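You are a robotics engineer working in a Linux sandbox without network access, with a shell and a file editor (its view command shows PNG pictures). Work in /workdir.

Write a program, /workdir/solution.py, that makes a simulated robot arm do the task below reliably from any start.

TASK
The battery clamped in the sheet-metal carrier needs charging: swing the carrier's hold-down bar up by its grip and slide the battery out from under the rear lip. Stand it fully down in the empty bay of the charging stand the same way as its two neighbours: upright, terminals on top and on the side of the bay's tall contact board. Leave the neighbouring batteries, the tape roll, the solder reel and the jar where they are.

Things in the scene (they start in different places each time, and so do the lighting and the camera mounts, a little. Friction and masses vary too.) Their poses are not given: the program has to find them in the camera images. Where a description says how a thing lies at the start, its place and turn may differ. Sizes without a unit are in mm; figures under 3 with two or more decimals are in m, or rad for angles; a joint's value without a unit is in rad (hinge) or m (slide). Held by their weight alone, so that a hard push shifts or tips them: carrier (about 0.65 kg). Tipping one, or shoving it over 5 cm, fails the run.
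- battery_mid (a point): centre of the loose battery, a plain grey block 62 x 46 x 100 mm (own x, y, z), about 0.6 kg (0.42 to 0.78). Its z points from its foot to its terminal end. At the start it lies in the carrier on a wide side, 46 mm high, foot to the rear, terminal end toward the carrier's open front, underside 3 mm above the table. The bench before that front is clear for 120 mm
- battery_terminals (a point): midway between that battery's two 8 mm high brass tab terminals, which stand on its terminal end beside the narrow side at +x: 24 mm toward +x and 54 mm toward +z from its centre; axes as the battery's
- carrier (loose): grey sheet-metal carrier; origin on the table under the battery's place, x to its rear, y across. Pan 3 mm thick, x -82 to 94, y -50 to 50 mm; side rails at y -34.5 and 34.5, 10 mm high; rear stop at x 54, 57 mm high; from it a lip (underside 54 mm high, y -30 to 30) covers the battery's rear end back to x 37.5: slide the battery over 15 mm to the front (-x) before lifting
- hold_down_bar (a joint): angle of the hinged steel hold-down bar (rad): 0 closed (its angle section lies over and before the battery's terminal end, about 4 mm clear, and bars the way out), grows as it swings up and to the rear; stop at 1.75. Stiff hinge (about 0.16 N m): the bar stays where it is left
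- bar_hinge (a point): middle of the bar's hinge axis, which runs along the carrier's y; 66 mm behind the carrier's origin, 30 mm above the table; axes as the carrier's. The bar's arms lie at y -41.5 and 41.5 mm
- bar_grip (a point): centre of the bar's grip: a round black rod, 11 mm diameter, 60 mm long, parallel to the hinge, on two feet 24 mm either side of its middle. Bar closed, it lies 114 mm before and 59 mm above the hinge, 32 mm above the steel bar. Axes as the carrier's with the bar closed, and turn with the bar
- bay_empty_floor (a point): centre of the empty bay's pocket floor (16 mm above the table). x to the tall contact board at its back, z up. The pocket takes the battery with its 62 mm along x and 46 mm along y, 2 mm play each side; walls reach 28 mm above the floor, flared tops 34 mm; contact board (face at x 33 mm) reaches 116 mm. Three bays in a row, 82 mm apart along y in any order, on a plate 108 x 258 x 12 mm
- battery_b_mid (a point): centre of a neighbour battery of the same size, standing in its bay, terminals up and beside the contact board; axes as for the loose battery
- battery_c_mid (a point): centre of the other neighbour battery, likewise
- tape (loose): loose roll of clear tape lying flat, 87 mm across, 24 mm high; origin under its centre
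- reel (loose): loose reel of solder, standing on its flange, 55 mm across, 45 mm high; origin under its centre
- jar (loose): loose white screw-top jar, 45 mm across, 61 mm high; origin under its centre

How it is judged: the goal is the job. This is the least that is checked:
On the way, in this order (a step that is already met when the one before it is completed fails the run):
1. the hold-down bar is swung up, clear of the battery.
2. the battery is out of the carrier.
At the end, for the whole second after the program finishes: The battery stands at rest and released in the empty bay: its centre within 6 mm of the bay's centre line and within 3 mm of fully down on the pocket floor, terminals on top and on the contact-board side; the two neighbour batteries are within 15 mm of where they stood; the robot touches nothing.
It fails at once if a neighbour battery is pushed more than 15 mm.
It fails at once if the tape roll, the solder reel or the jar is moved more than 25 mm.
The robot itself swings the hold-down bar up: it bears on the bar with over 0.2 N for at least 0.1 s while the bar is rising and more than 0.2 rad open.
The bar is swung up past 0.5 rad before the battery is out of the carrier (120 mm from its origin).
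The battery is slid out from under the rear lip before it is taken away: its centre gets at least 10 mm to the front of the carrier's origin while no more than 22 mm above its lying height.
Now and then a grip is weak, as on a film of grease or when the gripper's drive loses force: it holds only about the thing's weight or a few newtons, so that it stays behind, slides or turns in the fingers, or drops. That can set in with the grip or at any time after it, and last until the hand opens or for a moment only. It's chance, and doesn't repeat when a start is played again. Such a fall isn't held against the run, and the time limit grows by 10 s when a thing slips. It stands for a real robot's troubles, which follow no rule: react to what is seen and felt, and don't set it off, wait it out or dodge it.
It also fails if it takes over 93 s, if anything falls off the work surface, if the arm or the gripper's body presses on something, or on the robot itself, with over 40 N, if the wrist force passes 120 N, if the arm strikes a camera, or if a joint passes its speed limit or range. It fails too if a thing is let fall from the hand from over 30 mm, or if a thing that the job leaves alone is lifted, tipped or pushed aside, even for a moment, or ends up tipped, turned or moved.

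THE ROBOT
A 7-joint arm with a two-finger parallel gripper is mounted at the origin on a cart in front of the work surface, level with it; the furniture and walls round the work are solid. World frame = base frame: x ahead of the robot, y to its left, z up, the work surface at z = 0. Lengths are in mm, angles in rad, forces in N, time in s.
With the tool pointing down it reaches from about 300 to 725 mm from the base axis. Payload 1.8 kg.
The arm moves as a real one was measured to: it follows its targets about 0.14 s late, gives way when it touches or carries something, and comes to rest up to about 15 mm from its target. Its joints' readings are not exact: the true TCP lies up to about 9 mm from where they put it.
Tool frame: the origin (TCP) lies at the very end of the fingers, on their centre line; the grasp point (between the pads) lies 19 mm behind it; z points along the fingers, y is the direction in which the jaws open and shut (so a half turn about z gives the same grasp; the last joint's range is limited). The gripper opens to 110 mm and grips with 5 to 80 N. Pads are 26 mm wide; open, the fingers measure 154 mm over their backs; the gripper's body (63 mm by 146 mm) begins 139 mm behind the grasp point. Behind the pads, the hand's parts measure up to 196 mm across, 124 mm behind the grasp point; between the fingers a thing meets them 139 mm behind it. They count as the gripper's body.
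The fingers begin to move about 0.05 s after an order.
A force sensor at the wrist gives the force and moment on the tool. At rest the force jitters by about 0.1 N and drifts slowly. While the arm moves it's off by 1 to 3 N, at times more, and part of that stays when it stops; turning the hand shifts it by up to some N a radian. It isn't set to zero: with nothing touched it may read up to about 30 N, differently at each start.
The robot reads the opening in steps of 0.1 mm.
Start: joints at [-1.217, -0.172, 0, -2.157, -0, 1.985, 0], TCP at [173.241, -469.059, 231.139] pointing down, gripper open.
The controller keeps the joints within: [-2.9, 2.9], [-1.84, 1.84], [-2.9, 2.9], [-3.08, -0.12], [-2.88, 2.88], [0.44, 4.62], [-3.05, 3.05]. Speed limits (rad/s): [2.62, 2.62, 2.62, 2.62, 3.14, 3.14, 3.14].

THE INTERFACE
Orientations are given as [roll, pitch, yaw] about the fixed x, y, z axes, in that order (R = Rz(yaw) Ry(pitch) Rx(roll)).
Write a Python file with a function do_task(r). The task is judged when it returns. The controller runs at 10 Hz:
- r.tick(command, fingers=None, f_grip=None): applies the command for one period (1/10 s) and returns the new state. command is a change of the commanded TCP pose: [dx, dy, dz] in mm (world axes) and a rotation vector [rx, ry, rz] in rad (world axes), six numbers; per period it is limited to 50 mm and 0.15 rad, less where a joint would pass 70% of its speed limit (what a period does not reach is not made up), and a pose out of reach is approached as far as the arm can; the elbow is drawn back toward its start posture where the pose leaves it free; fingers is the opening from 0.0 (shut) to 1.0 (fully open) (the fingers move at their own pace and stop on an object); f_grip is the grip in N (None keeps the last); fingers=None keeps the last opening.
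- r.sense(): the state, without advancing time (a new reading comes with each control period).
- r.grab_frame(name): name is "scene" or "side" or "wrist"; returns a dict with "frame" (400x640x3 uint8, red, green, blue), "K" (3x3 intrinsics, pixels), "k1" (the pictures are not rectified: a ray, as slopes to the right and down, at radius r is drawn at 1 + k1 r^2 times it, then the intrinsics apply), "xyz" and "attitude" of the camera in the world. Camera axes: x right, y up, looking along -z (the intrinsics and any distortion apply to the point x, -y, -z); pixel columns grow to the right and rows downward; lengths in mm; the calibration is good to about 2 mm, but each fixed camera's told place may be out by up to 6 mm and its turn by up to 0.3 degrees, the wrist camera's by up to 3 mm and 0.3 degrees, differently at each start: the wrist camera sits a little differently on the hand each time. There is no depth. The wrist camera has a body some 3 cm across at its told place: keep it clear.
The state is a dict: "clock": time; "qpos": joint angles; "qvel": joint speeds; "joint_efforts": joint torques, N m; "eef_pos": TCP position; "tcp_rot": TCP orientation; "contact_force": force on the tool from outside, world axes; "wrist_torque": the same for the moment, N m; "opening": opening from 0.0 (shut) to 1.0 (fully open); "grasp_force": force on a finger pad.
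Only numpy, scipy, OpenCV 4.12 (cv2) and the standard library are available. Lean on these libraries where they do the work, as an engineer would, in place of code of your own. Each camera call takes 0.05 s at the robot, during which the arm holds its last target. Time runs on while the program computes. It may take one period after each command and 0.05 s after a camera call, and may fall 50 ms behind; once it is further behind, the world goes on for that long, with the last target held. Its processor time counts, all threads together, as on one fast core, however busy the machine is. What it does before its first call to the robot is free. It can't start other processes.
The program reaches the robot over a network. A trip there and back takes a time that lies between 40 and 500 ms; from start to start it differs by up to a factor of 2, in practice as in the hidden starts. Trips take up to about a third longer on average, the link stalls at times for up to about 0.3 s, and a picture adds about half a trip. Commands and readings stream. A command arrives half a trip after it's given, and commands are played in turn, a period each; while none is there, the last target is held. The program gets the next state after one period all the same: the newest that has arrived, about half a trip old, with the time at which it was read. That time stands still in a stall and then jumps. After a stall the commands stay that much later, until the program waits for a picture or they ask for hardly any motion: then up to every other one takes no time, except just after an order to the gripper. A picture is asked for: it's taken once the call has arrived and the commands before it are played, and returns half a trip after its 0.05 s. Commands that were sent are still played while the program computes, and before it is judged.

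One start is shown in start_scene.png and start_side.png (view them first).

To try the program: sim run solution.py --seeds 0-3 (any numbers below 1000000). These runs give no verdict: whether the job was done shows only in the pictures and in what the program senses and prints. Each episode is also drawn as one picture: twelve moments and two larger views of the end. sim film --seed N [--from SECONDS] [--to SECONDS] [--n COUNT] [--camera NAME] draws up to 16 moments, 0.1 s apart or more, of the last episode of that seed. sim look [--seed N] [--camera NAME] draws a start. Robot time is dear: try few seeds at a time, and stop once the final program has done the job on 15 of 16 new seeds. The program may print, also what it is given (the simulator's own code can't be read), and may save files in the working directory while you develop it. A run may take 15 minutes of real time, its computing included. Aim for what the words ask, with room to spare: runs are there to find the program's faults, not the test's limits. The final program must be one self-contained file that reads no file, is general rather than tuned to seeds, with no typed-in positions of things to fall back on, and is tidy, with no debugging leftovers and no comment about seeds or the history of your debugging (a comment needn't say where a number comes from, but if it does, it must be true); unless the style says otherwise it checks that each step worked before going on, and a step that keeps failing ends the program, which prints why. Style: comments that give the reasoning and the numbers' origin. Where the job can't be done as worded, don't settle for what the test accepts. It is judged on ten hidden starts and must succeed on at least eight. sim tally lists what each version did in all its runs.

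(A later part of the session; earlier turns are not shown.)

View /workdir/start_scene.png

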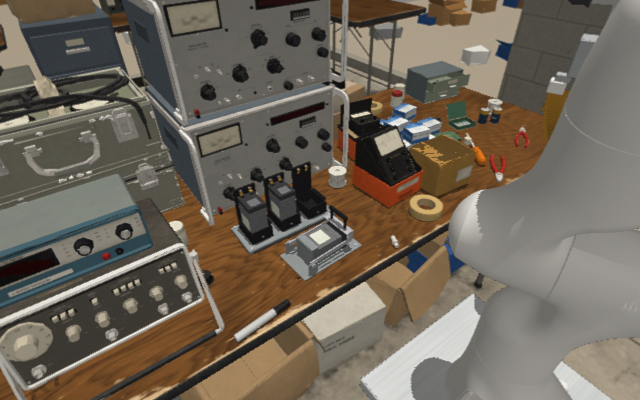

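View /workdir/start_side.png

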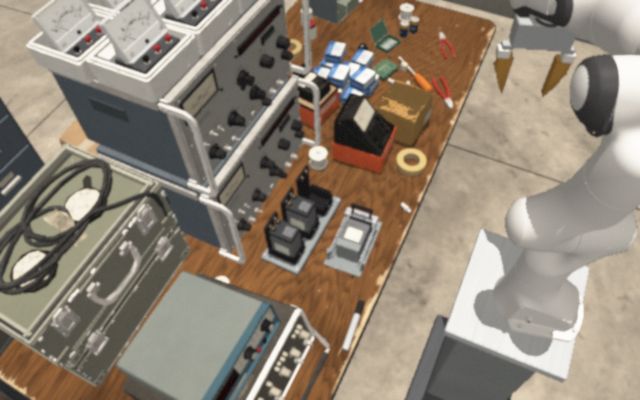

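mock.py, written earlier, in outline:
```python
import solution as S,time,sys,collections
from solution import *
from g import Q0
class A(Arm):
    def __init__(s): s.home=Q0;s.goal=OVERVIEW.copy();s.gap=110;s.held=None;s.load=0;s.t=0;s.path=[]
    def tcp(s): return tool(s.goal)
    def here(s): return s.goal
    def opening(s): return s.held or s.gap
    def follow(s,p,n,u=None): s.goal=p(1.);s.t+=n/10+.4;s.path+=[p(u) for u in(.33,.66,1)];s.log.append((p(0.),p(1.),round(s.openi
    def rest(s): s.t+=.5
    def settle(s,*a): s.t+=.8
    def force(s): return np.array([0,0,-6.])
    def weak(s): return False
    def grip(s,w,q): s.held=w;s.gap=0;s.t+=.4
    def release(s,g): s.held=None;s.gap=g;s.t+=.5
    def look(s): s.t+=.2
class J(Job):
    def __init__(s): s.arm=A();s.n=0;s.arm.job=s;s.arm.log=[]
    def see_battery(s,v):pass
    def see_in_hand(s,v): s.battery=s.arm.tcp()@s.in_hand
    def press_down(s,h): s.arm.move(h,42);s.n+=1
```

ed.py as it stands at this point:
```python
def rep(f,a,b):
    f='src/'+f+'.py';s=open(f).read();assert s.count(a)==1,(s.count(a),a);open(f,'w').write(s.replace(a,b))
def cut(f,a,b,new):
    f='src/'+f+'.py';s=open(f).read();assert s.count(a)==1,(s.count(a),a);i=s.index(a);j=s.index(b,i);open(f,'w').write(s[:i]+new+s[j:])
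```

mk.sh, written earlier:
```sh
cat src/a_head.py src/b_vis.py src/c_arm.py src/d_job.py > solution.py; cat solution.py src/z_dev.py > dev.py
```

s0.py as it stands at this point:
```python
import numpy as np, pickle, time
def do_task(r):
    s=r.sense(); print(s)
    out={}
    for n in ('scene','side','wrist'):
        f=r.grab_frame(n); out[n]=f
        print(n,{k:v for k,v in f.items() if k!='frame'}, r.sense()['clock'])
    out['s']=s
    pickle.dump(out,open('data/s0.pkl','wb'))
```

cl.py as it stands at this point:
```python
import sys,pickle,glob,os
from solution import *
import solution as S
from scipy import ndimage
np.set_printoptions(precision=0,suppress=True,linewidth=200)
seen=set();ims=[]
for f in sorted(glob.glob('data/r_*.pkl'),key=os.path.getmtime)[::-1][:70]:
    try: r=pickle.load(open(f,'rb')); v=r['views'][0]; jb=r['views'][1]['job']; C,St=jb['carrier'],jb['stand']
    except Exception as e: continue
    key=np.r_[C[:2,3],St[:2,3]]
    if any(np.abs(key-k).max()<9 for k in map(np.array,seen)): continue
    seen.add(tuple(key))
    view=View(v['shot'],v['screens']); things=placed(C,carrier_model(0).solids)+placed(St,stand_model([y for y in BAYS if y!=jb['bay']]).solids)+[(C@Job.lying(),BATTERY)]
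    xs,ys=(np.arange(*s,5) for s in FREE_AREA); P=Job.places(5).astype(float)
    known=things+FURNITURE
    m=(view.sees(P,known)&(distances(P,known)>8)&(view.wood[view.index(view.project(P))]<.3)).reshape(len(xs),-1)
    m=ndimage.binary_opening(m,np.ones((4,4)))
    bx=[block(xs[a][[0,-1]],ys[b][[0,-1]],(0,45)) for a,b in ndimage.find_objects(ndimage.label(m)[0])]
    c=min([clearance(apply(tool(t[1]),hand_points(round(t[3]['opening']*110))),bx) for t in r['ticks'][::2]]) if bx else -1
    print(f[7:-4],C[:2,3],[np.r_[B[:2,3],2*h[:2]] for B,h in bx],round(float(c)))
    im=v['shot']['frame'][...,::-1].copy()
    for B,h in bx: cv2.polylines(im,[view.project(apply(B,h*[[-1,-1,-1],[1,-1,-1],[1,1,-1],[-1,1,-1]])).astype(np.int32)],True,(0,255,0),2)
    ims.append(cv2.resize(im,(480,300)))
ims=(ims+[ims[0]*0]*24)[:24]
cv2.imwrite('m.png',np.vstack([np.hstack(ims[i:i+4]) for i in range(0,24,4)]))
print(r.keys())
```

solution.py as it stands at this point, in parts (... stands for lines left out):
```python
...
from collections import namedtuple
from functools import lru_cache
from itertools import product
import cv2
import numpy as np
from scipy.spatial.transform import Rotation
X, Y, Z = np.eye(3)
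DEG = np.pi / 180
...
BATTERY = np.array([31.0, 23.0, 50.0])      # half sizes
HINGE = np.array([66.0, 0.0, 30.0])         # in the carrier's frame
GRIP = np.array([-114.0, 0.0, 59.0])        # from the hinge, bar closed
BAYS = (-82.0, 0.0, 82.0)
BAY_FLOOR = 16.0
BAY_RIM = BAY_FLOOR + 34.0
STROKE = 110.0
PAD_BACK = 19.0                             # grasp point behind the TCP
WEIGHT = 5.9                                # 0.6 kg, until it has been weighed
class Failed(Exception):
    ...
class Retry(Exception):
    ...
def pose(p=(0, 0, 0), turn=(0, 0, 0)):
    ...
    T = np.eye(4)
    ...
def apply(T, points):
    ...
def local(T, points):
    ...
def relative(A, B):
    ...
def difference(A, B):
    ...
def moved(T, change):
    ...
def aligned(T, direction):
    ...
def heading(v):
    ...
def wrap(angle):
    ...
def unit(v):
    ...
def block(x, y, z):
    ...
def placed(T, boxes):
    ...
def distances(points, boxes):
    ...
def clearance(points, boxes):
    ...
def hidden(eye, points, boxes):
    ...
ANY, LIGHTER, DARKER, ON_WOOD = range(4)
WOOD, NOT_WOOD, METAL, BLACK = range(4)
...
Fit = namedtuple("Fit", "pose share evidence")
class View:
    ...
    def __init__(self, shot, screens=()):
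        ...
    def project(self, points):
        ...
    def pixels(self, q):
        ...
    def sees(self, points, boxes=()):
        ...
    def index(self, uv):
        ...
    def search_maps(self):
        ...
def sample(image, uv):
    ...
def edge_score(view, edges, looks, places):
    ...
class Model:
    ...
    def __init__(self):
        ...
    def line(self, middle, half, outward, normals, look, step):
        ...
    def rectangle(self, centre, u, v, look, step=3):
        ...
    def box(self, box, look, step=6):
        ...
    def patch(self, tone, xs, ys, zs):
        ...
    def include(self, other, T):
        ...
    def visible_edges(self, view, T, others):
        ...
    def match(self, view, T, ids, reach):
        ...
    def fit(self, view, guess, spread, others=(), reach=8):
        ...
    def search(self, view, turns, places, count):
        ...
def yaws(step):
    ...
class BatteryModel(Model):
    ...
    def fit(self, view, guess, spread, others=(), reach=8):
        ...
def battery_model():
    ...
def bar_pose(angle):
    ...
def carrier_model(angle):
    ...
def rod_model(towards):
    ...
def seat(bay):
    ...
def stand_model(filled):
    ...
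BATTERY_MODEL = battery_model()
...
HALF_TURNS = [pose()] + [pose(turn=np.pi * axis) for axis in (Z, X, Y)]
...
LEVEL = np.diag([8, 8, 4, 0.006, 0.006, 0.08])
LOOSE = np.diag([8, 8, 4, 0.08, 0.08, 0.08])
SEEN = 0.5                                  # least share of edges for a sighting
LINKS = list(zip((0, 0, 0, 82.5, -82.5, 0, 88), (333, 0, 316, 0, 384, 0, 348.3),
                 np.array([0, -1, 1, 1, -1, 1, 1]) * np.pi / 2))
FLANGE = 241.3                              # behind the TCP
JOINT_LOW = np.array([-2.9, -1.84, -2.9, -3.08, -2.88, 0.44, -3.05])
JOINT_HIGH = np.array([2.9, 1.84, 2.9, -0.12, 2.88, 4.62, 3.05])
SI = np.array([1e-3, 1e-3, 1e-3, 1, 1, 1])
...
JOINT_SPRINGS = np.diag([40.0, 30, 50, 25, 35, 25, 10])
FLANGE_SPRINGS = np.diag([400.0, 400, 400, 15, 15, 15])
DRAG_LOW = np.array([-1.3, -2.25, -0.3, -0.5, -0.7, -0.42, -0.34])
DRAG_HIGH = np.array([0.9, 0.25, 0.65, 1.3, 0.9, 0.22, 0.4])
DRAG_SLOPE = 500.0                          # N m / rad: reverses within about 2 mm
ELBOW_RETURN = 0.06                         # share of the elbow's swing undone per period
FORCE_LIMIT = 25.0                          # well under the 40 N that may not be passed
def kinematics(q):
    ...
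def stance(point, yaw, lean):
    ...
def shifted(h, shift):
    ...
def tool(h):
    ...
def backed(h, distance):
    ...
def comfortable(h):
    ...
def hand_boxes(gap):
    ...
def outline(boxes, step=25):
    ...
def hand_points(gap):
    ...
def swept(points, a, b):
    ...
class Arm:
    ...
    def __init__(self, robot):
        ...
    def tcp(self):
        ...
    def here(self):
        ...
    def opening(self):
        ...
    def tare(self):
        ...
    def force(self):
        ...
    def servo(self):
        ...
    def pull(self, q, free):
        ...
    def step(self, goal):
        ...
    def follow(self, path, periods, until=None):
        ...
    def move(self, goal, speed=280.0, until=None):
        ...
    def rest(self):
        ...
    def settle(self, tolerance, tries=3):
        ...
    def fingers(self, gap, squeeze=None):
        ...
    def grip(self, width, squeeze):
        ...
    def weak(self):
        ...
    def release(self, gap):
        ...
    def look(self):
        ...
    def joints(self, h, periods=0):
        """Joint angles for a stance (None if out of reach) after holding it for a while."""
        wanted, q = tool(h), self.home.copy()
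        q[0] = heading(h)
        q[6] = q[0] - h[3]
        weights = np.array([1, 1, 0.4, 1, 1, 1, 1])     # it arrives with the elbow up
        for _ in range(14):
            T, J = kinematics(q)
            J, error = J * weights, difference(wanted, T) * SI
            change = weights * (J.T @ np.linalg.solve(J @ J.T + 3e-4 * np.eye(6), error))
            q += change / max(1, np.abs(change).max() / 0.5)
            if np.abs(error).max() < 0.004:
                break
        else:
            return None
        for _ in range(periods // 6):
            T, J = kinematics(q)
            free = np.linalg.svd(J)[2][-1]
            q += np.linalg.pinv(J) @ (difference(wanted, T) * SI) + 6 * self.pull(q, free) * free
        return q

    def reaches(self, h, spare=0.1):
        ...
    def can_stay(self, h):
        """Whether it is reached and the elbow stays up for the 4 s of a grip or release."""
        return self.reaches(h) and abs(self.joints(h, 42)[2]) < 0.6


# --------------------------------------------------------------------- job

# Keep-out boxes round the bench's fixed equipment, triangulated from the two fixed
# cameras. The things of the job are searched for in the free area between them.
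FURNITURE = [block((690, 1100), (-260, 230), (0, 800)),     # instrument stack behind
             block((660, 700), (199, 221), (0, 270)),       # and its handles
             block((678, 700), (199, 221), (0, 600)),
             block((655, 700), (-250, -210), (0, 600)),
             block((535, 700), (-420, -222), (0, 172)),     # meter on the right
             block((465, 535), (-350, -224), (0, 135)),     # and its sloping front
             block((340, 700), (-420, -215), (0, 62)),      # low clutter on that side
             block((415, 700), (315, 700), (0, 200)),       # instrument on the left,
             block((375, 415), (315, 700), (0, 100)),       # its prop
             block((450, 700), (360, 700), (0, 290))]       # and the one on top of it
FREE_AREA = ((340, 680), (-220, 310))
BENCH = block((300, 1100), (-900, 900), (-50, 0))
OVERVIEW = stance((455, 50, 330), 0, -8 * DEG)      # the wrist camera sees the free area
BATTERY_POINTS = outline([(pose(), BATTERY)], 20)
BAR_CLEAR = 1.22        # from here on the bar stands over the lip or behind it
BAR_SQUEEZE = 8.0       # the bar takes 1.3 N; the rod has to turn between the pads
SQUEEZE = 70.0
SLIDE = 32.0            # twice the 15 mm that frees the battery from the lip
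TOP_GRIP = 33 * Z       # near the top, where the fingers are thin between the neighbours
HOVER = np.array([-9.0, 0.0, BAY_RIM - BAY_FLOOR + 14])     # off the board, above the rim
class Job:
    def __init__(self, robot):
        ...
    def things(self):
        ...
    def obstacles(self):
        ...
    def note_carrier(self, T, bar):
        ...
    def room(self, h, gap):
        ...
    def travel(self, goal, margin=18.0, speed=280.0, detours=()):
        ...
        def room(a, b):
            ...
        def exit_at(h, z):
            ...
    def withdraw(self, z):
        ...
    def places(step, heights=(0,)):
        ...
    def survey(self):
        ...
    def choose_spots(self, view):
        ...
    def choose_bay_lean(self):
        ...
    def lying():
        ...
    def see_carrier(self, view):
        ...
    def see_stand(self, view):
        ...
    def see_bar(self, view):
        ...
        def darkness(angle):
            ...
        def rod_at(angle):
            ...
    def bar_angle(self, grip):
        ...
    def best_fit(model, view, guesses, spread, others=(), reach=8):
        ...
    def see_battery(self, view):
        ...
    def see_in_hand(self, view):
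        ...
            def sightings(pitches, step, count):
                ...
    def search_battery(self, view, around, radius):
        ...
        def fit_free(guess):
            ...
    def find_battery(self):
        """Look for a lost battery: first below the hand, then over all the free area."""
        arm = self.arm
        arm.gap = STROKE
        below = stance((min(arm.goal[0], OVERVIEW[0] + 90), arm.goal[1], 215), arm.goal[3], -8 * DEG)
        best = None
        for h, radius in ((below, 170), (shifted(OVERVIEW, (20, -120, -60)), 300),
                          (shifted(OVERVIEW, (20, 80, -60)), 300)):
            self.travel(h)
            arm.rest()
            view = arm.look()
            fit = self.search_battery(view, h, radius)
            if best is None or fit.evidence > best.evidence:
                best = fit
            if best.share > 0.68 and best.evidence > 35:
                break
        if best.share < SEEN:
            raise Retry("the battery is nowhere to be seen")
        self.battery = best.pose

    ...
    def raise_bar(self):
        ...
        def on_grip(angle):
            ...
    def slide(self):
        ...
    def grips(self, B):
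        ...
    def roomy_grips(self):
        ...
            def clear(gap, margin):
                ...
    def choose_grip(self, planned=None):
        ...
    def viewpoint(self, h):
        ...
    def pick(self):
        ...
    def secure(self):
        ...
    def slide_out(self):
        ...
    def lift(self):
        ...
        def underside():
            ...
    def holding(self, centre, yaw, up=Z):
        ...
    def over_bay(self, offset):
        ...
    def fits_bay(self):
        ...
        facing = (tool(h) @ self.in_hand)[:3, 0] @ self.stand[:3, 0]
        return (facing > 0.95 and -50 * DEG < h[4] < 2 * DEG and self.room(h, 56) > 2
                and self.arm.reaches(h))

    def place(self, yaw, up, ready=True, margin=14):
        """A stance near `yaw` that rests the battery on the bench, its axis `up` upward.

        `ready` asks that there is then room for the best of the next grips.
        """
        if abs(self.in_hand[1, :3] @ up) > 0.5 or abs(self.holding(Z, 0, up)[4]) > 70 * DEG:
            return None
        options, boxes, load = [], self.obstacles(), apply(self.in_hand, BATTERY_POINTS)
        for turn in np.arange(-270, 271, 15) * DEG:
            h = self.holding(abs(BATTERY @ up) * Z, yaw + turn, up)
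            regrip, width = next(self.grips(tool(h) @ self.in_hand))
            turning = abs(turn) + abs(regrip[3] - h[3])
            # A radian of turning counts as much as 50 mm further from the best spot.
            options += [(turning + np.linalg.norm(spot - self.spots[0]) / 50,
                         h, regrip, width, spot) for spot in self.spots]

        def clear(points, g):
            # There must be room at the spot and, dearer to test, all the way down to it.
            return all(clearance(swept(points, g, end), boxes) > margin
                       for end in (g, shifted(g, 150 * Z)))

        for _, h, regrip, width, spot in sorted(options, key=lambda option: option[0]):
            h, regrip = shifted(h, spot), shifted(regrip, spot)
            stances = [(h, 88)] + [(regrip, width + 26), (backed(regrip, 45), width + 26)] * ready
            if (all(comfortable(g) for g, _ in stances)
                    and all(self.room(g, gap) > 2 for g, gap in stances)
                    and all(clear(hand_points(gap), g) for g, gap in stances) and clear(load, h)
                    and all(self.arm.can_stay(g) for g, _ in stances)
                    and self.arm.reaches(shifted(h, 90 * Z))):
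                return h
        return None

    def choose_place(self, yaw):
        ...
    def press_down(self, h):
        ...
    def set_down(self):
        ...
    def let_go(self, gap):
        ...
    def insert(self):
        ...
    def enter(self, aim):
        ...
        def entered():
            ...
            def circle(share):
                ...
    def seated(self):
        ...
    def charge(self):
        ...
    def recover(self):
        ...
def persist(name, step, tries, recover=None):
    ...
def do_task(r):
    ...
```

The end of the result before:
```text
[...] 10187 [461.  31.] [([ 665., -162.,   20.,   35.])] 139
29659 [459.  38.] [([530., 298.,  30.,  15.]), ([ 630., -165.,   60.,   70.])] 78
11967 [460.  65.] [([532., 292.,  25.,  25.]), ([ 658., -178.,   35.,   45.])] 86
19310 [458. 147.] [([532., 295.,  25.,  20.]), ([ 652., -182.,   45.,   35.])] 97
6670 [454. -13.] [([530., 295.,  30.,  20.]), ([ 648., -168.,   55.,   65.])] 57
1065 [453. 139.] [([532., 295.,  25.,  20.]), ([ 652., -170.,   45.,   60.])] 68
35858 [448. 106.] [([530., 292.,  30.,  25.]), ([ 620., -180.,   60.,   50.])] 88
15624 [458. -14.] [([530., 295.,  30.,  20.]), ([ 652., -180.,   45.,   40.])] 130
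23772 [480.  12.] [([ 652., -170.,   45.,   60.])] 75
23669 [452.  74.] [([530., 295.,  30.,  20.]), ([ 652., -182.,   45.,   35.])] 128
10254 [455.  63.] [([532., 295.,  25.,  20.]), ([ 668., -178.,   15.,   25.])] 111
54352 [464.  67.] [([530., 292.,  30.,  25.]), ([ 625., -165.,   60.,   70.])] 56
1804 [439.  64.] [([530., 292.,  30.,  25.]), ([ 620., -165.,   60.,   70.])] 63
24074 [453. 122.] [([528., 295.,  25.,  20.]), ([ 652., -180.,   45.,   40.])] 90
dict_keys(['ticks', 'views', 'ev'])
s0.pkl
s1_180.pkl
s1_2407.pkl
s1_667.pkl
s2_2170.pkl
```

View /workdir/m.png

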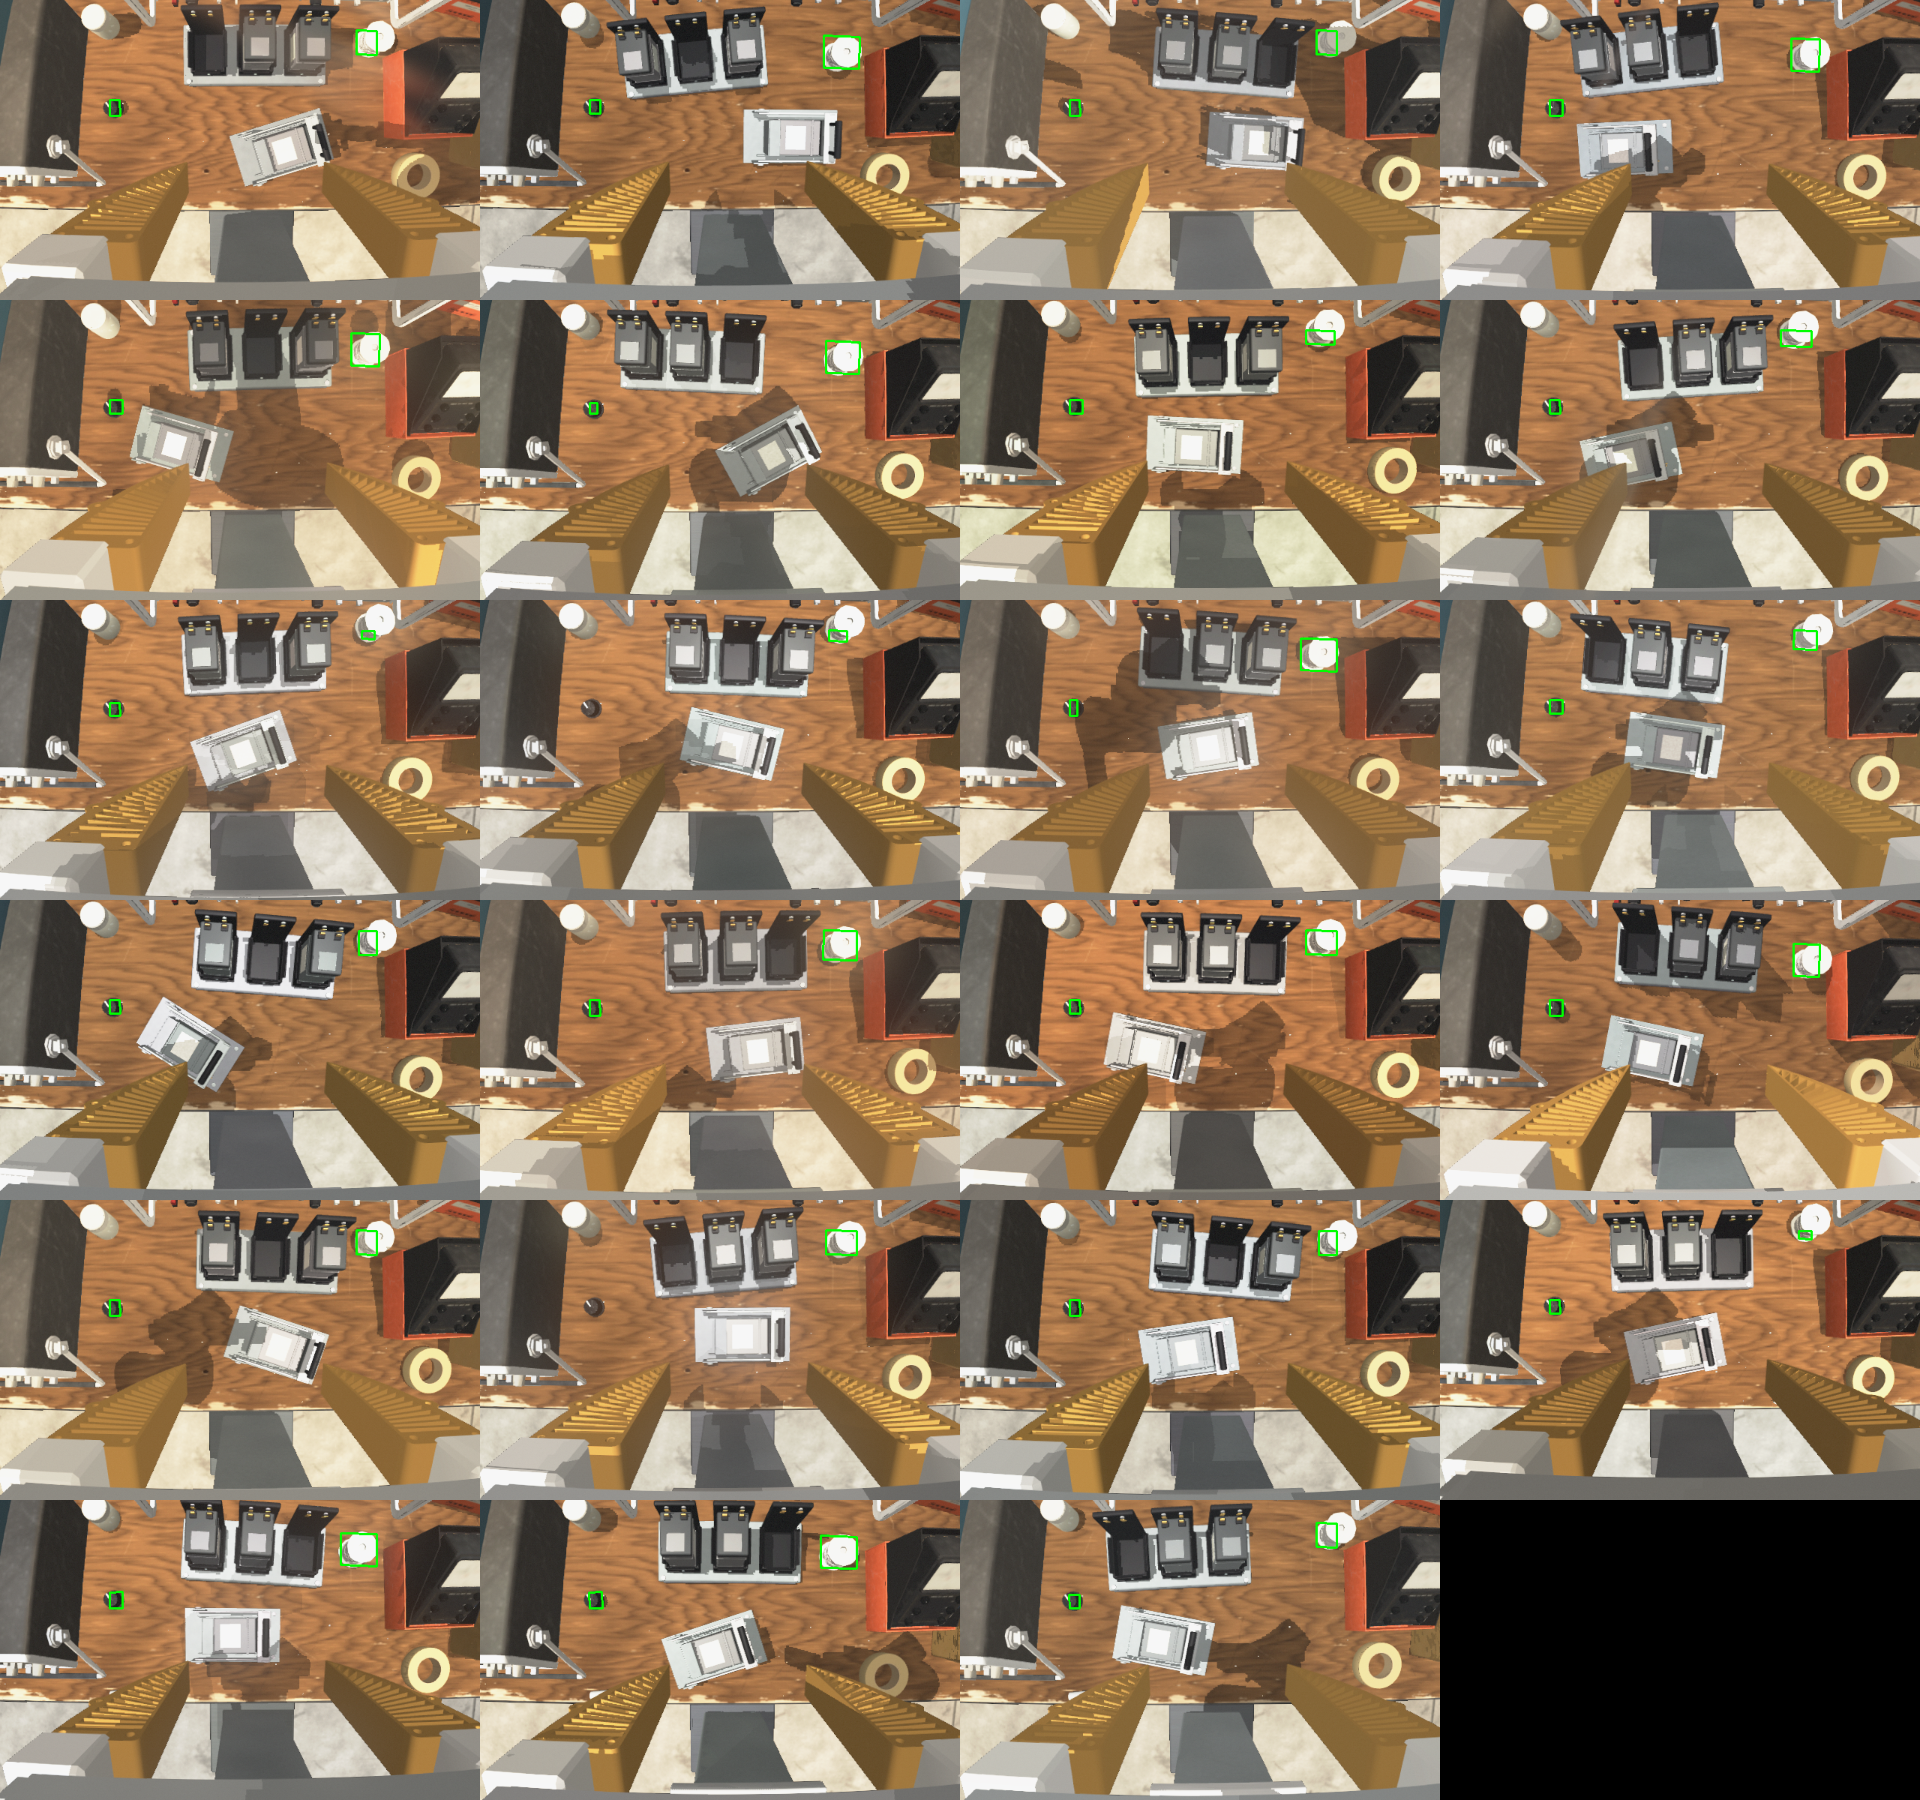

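```bash
cd /workdir && cat > cam.py <<'E'
import pickle,glob,os
from solution import *
d=pickle.load(open('data/s0.pkl','rb'))
def find(o):
    if isinstance(o,dict):
        if 'xyz' in o: yield np.array(o['xyz'])
        else:
            for v in o.values(): yield from find(v)
    elif isinstance(o,(list,tuple)):
        for v in o: yield from find(v)
cams=list(find(d))[:2];print(np.round(cams))
def chain(q):
    T,P=np.eye(4),[]
    for (a,dd,tw),c,s in zip(LINKS,np.cos(q),np.sin(q)):
        ct,st=np.cos(tw),np.sin(tw);T=T@np.array([[c,-s,0,a],[s*ct,c*ct,-st,-dd*st],[s*st,c*st,ct,dd*ct],[0,0,0,1]]);P.append(T[:3,3])
    return np.vstack([np.linspace(a,b,8) for a,b in zip(P,P[1:])])
for f in sorted(glob.glob('data/r_*.pkl'),key=os.path.getmtime)[::-1][:8]:
    r=pickle.load(open(f,'rb'));P=np.array([chain(t[3]['qpos']) for t in r['ticks']])
    print(f,[round(np.linalg.norm(P-c,axis=-1).min()) for c in cams],'arm axis to furniture',round(float(clearance(P[:,:41].reshape(-1,3),FURNITURE))),'q3',round(max(abs(t[3]['qpos'][2]) for t in r['ticks']),2))
E
python cam.py; awk 'length>100{print FILENAME": "FNR": "length}' src/[a-d]*.py; python -m pyflakes solution.py 2>&1 | head; python - <<'E'
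import re,ast
s=open('/workdir/solution.py').read()
names=set(re.findall(r'def (\w+)',s))|set(re.findall(r'^([A-Z_]+) =',s,re.M))|set(re.findall(r'self\.(\w+)',s))
print([n for n in names if len(re.findall(r'\b'+n+r'\b',s))<2])
E
```

```text
[[ -82.  383.  639.]
 [ 194.  673. 1161.]]
data/r_59239.pkl [201, 718] arm axis to furniture 187 q3 1.72
data/r_4218.pkl [184, 783] arm axis to furniture 231 q3 2.01
data/r_51064.pkl [181, 765] arm axis to furniture 219 q3 1.85
data/r_40234.pkl [246, 786] arm axis to furniture 231 q3 0.54
data/r_28300.pkl [246, 786] arm axis to furniture 240 q3 0.5
data/r_24770.pkl [172, 753] arm axis to furniture 149 q3 1.83
data/r_59841.pkl [246, 803] arm axis to furniture 164 q3 0.53
data/r_19640.pkl [246, 792] arm axis to furniture 233 q3 0.45
src/d_job.py: 298: 101
['do_task']
```

```bash
cd /workdir && python - <<'E'
import pickle
from solution import *
np.set_printoptions(precision=2,suppress=True,linewidth=200)
for tag in (4218,59239,51064):
    r=pickle.load(open(f'data/r_{tag}.pkl','rb'));Q=np.array([t[3]['qpos'] for t in r['ticks']]);print(tag,'margin',np.minimum(Q-JOINT_LOW,JOINT_HIGH-Q).min(0))
    for t in r['ticks'][::7]:
        if abs(t[3]['qpos'][2])>.45: print(round(t[3]['clock'],1),(t[0]/[1,1,1,DEG,DEG]).round(),np.array(t[3]['qpos']),t[2].round())
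E
sim film --seed 107 --from 23 --to 34 --n 12 --camera side
```

```text
4218 margin [1.68 0.97 0.89 0.24 2.1  1.37 0.17]
24.0 [412.  66. 238. -59. -40.] [-0.2  -0.49  0.55 -2.51 -0.24  2.11  1.56] [ 1. -0. -5.]
24.7 [388. 140. 235. -46. -65.] [-0.12 -0.61  1.15 -2.67 -0.63  2.1   2.11] [-1.  1. -5.]
25.4 [388. 140.  92. -46. -65.] [-0.56 -0.51  1.64 -2.68 -0.78  2.21  2.43] [ 1.  0. -8.]
26.1 [388. 140.  78. -46. -65.] [-0.84 -0.65  1.94 -2.63 -0.71  2.35  2.49] [ 0.  0. -5.]
26.9 [388. 140.  76. -46. -65.] [-0.82 -0.7   1.93 -2.63 -0.64  2.37  2.44] [ 0.  1. -5.]
27.6 [388. 140.  50. -46. -65.] [-0.84 -0.78  1.98 -2.62 -0.56  2.43  2.42] [ 1.  0. -5.]
28.3 [398. 142.  56. -46. -68.] [-0.85 -0.84  2.01 -2.6  -0.52  2.43  2.41] [-1.  1.  2.]
29.0 [398. 142.  76. -46. -68.] [-0.85 -0.87  2.   -2.6  -0.5   2.44  2.38] [ 0.  1. -1.]
29.7 [399. 142. 146. -46. -67.] [-0.58 -0.8   1.69 -2.65 -0.51  2.33  2.23] [1. 1. 2.]
30.4 [413. 152. 147. -68. -34.] [-0.66 -0.56  1.47 -2.5  -0.36  2.21  2.05] [1. 1. 2.]
31.1 [428. 163. 148. -90.  -1.] [-0.49 -0.27  0.89 -2.41  0.12  2.2   1.81] [2. 1. 2.]
31.8 [ 446.  175.  150. -116.   -9.] [-0.33 -0.2   0.73 -2.38  0.06  2.19  2.14] [-1. -0.  1.]
32.5 [ 458.  184.  151. -136.  -15.] [-0.16  0.15  0.62 -2.04 -0.17  1.91  2.88] [1. 0. 1.]
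33.5 [ 438.  162.  139. -136.  -15.] [-0.03  0.14  0.47 -2.05 -0.15  1.92  2.88] [0. 1. 1.]
59239 margin [1.68 1.01 1.18 0.22 2.17 0.99 0.34]
14.1 [463. -43. 199. 100. -33.] [ 0.35 -0.35 -0.61 -2.46  0.31  2.11 -1.79] [-0. -1. -0.]
14.8 [467. -56. 149. 107. -36.] [ 0.21  0.19 -0.67 -2.    0.55  1.66 -2.53] [ 1. -1. -0.]
15.5 [467. -56.  99. 107. -36.] [ 0.03  0.33 -0.47 -2.04  0.6   1.8  -2.62] [ 1.  0. -0.]
30.0 [411. 154. 239. 147.  40.] [-0.15 -0.55  0.53 -2.54 -0.05  2.19 -2.02] [ 1. -2. -4.]
30.7 [401. 191. 209. 153.  52.] [-0.02 -0.82  0.97 -2.8  -0.37  2.49 -1.55] [-1.  1. -5.]
31.4 [401. 191.  79. 153.  52.] [-0.35 -0.75  1.37 -2.86 -0.58  2.76 -1.14] [-0.  1. -5.]
32.1 [401. 191.  79. 153.  52.] [-0.55 -0.75  1.56 -2.83 -0.63  2.84 -1.03] [ 0.  0. -4.]
33.1 [401. 191.  66. 153.  52.] [-0.58 -0.75  1.59 -2.82 -0.67  2.84 -0.99] [-1.  0. -5.]
33.8 [401. 191.  45. 153.  52.] [-0.68 -0.79  1.71 -2.79 -0.69  2.89 -0.91] [-1.  1.  1.]
34.5 [412. 192.  56. 153.  54.] [-0.69 -0.8   1.72 -2.79 -0.69  2.89 -0.91] [0. 0. 1.]
35.2 [412. 192. 125. 153.  54.] [-0.57 -0.78  1.56 -2.79 -0.7   2.81 -0.98] [ 2.  0. -1.]
35.9 [412. 192. 195. 153.  54.] [-0.25 -0.68  1.19 -2.81 -0.71  2.64 -1.15] [1. 1. 0.]
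36.6 [414. 195. 225. 139.  51.] [-0.01 -0.66  0.93 -2.74 -0.65  2.39 -1.27] [0. 1. 1.]
37.3 [422. 206. 225.  91.  38.] [-0.31  0.06  1.21 -2.08 -0.68  1.59 -0.72] [-1.  1.  3.]
38.0 [429. 217. 225.  42.  26.] [-0.07  0.33  0.76 -1.7  -0.35  1.44 -0.22] [2. 1. 1.]
38.7 [436. 229. 225.  -6.  13.] [-0.04  0.14  0.5  -1.85  0.03  1.68  0.3 ] [-1. -0. -1.]
51064 margin [1.68 1.03 1.05 0.28 1.92 1.24 0.32]
25.2 [426. 134. 238. -39. -48.] [-0.07 -0.56  0.66 -2.61 -0.36  2.28  1.54] [-1.  0. -7.]
25.9 [421. 158. 208. -33. -60.] [-0.09 -0.72  1.01 -2.79 -0.7   2.43  1.94] [-1.  0. -7.]
26.6 [421. 158.  78. -33. -60.] [-0.64 -0.62  1.61 -2.76 -0.95  2.6   2.44] [-1. -0. -8.]
27.4 [421. 158.  74. -33. -60.] [-0.75 -0.63  1.72 -2.73 -0.96  2.64  2.47] [-2.  0. -7.]
28.1 [422. 158.  48. -33. -60.] [-0.83 -0.73  1.82 -2.71 -0.93  2.7   2.51] [ 0. -1. -7.]
28.8 [434. 160.  57. -33. -62.] [-0.85 -0.79  1.85 -2.7  -0.91  2.71  2.52] [-2.  0. -1.]
29.5 [434. 160.  77. -33. -62.] [-0.84 -0.81  1.85 -2.7  -0.88  2.73  2.49] [-1. -1. -2.]
30.2 [434. 160. 147. -33. -62.] [-0.51 -0.71  1.46 -2.75 -0.87  2.59  2.28] [-1. -0. -1.]
30.9 [447. 175. 149. -57. -28.] [-0.47 -0.4   1.21 -2.53 -0.55  2.33  1.98] [-1. -0. -0.]
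31.6 [458. 188. 150. -77.   0.] [-0.34 -0.11  0.74 -2.33  0.03  2.23  1.68] [-0. -0. -0.]
32.3 [ 475.  208.  152. -110.  -11.] [-0.17 -0.03  0.62 -2.23 -0.1   2.15  2.18] [ 0.  0. -0.]
33.0 [ 482.  216.  153. -122.  -15.] [ 0.05  0.23  0.47 -1.92 -0.23  1.89  2.73] [ 1.  0. -2.]
picture: /workdir/pics/part_2_107.png
```

View /workdir/pics/part_2_107.png

```bash
cd /workdir && python - <<'E'
import sys; sys.argv=['x','start','1']
from mock import *
np.set_printoptions(precision=2)
a=A()
for h in ([388,140,56,-46,-65],[401,191,56,153,52],[421,158,56,-33,-60],[480,-50,56,-70,-48]):
    h=np.array(h)*[1,1,1,DEG,DEG]
    for p in (0,42,120,300): print(p,a.joints(h,p))
E
```

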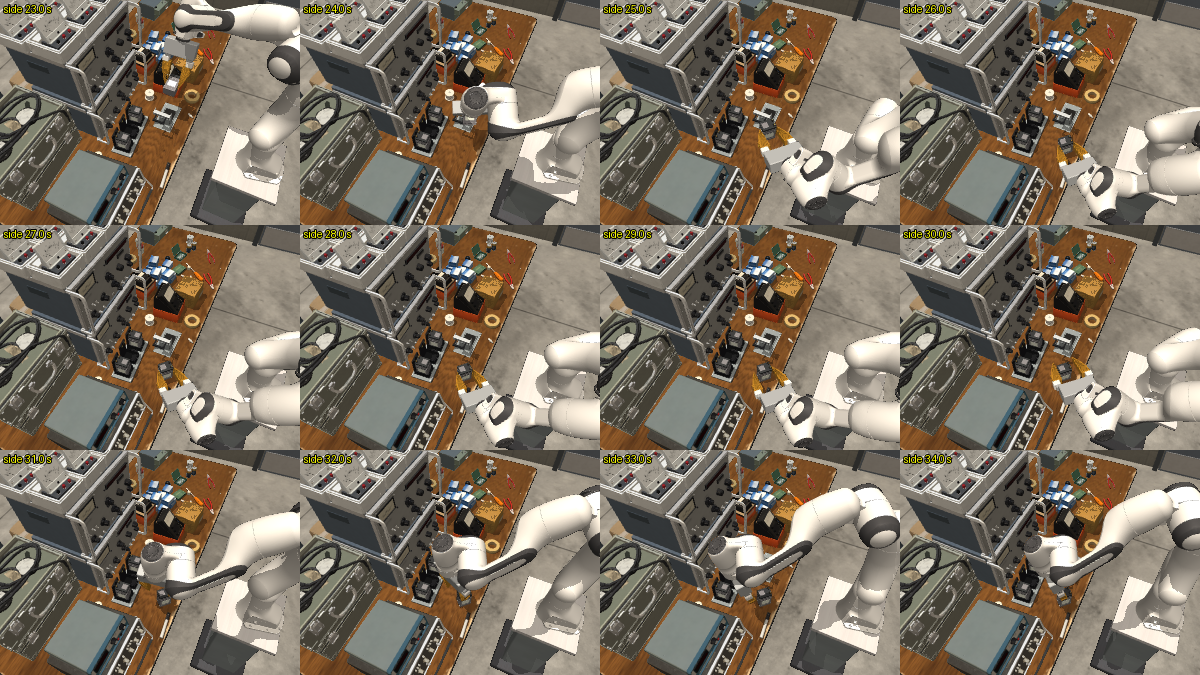

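```text
0 [ 0.78  0.3   0.25 -2.55 -1.23  1.85  2.85]
42 [ 1.12  0.29 -0.09 -2.55 -1.17  1.93  2.82]
120 [ 1.21  0.29 -0.18 -2.56 -1.16  1.95  2.81]
300 [ 1.22  0.29 -0.18 -2.56 -1.16  1.95  2.81]
0 [ 0.66  0.04  0.25 -2.71 -1.45  2.24 -0.49]
42 [ 0.87  0.04  0.05 -2.71 -1.45  2.25 -0.49]
120 [ 0.93  0.04 -0.01 -2.71 -1.45  2.25 -0.49]
300 [ 0.93  0.04 -0.02 -2.71 -1.45  2.25 -0.49]
0 [ 0.66  0.17  0.27 -2.66 -1.48  2.05  2.78]
42 [ 0.94  0.17 -0.01 -2.66 -1.46  2.09  2.78]
120 [ 1.01  0.17 -0.09 -2.66 -1.45  2.1   2.78]
300 [ 1.02  0.17 -0.09 -2.66 -1.45  2.1   2.78]
0 [ 0.15  0.16  0.16 -2.5  -1.22  2.2   2.53]
42 [ 0.35  0.16 -0.03 -2.5  -1.2   2.23  2.52]
120 [ 0.4   0.16 -0.09 -2.5  -1.19  2.23  2.52]
300 [ 0.4   0.16 -0.09 -2.5  -1.19  2.23  2.52]
```

```bash
cd /workdir && cat > e.py <<'E'
from ed import *
rep('c_arm','"""Whether it is reached and the elbow stays up for the 4 s of a grip or release."""','"""Whether it is reached and, if with the elbow up, keeps it up for a grip\'s 4 s."""')
rep('c_arm','# it arrives with the elbow up','# prefer the posture with the elbow up')
rep('d_job','''        below = stance((min(arm.goal[0], OVERVIEW[0] + 90), arm.goal[1], 215), arm.goal[3], -8 * DEG)
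''','''        x, y, _, yaw, _ = arm.goal
        below = stance((min(x, OVERVIEW[0] + 90), y, 215), yaw, OVERVIEW[4])
''')
rep('d_job','# low clutter on that side','# strip of low things before it')
rep('d_job','''        `ready` asks that there is then room for the best of the next grips.
''','''        `ready` asks that there is then room for the best of the next grips; `margin`
        is the clearance to keep.
''')
E
python e.py && sh mk.sh && awk 'length>100' solution.py; grep -niE 'seed|debug|pickle|open\(' solution.py; md5sum solution.py; timeout 1500 sim run solution.py --seeds 200-203
```

```text
84b72504f1bb0ab69169f01192024433  solution.py
seed 200: ran (51.56 s, 1.35 s of it while the program computed)
  peaks (forces smoothed over 0.04 s; joint_speed as a share of its limit): {'wrist_N': 10.16, 'joint_speed': 0.53}
  printed:
    Done: the battery stands in the bay.
seed 201: ran (45.88 s, 1.32 s of it while the program computed)
  peaks (forces smoothed over 0.04 s; joint_speed as a share of its limit): {'wrist_N': 8.92, 'joint_speed': 0.55}
  printed:
    Done: the battery stands in the bay.
seed 202: ran (50.98 s, 1.32 s of it while the program computed)
  peaks (forces smoothed over 0.04 s; joint_speed as a share of its limit): {'wrist_N': 10.21, 'joint_speed': 0.58}
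  printed:
    Done: the battery stands in the bay.
seed 203: ran (47.61 s, 1.26 s of it while the program computed)
  peaks (forces smoothed over 0.04 s; joint_speed as a share of its limit): {'wrist_N': 9.39, 'joint_speed': 0.55}
  printed:
    Done: the battery stands in the bay.
seed 200 drawn, picture: /workdir/pics/film_46_200.png
seed 201 drawn, picture: /workdir/pics/film_46_201.png
seed 202 drawn, picture: /workdir/pics/film_46_202.png
seed 203 drawn, picture: /workdir/pics/film_46_203.png
4 run
```

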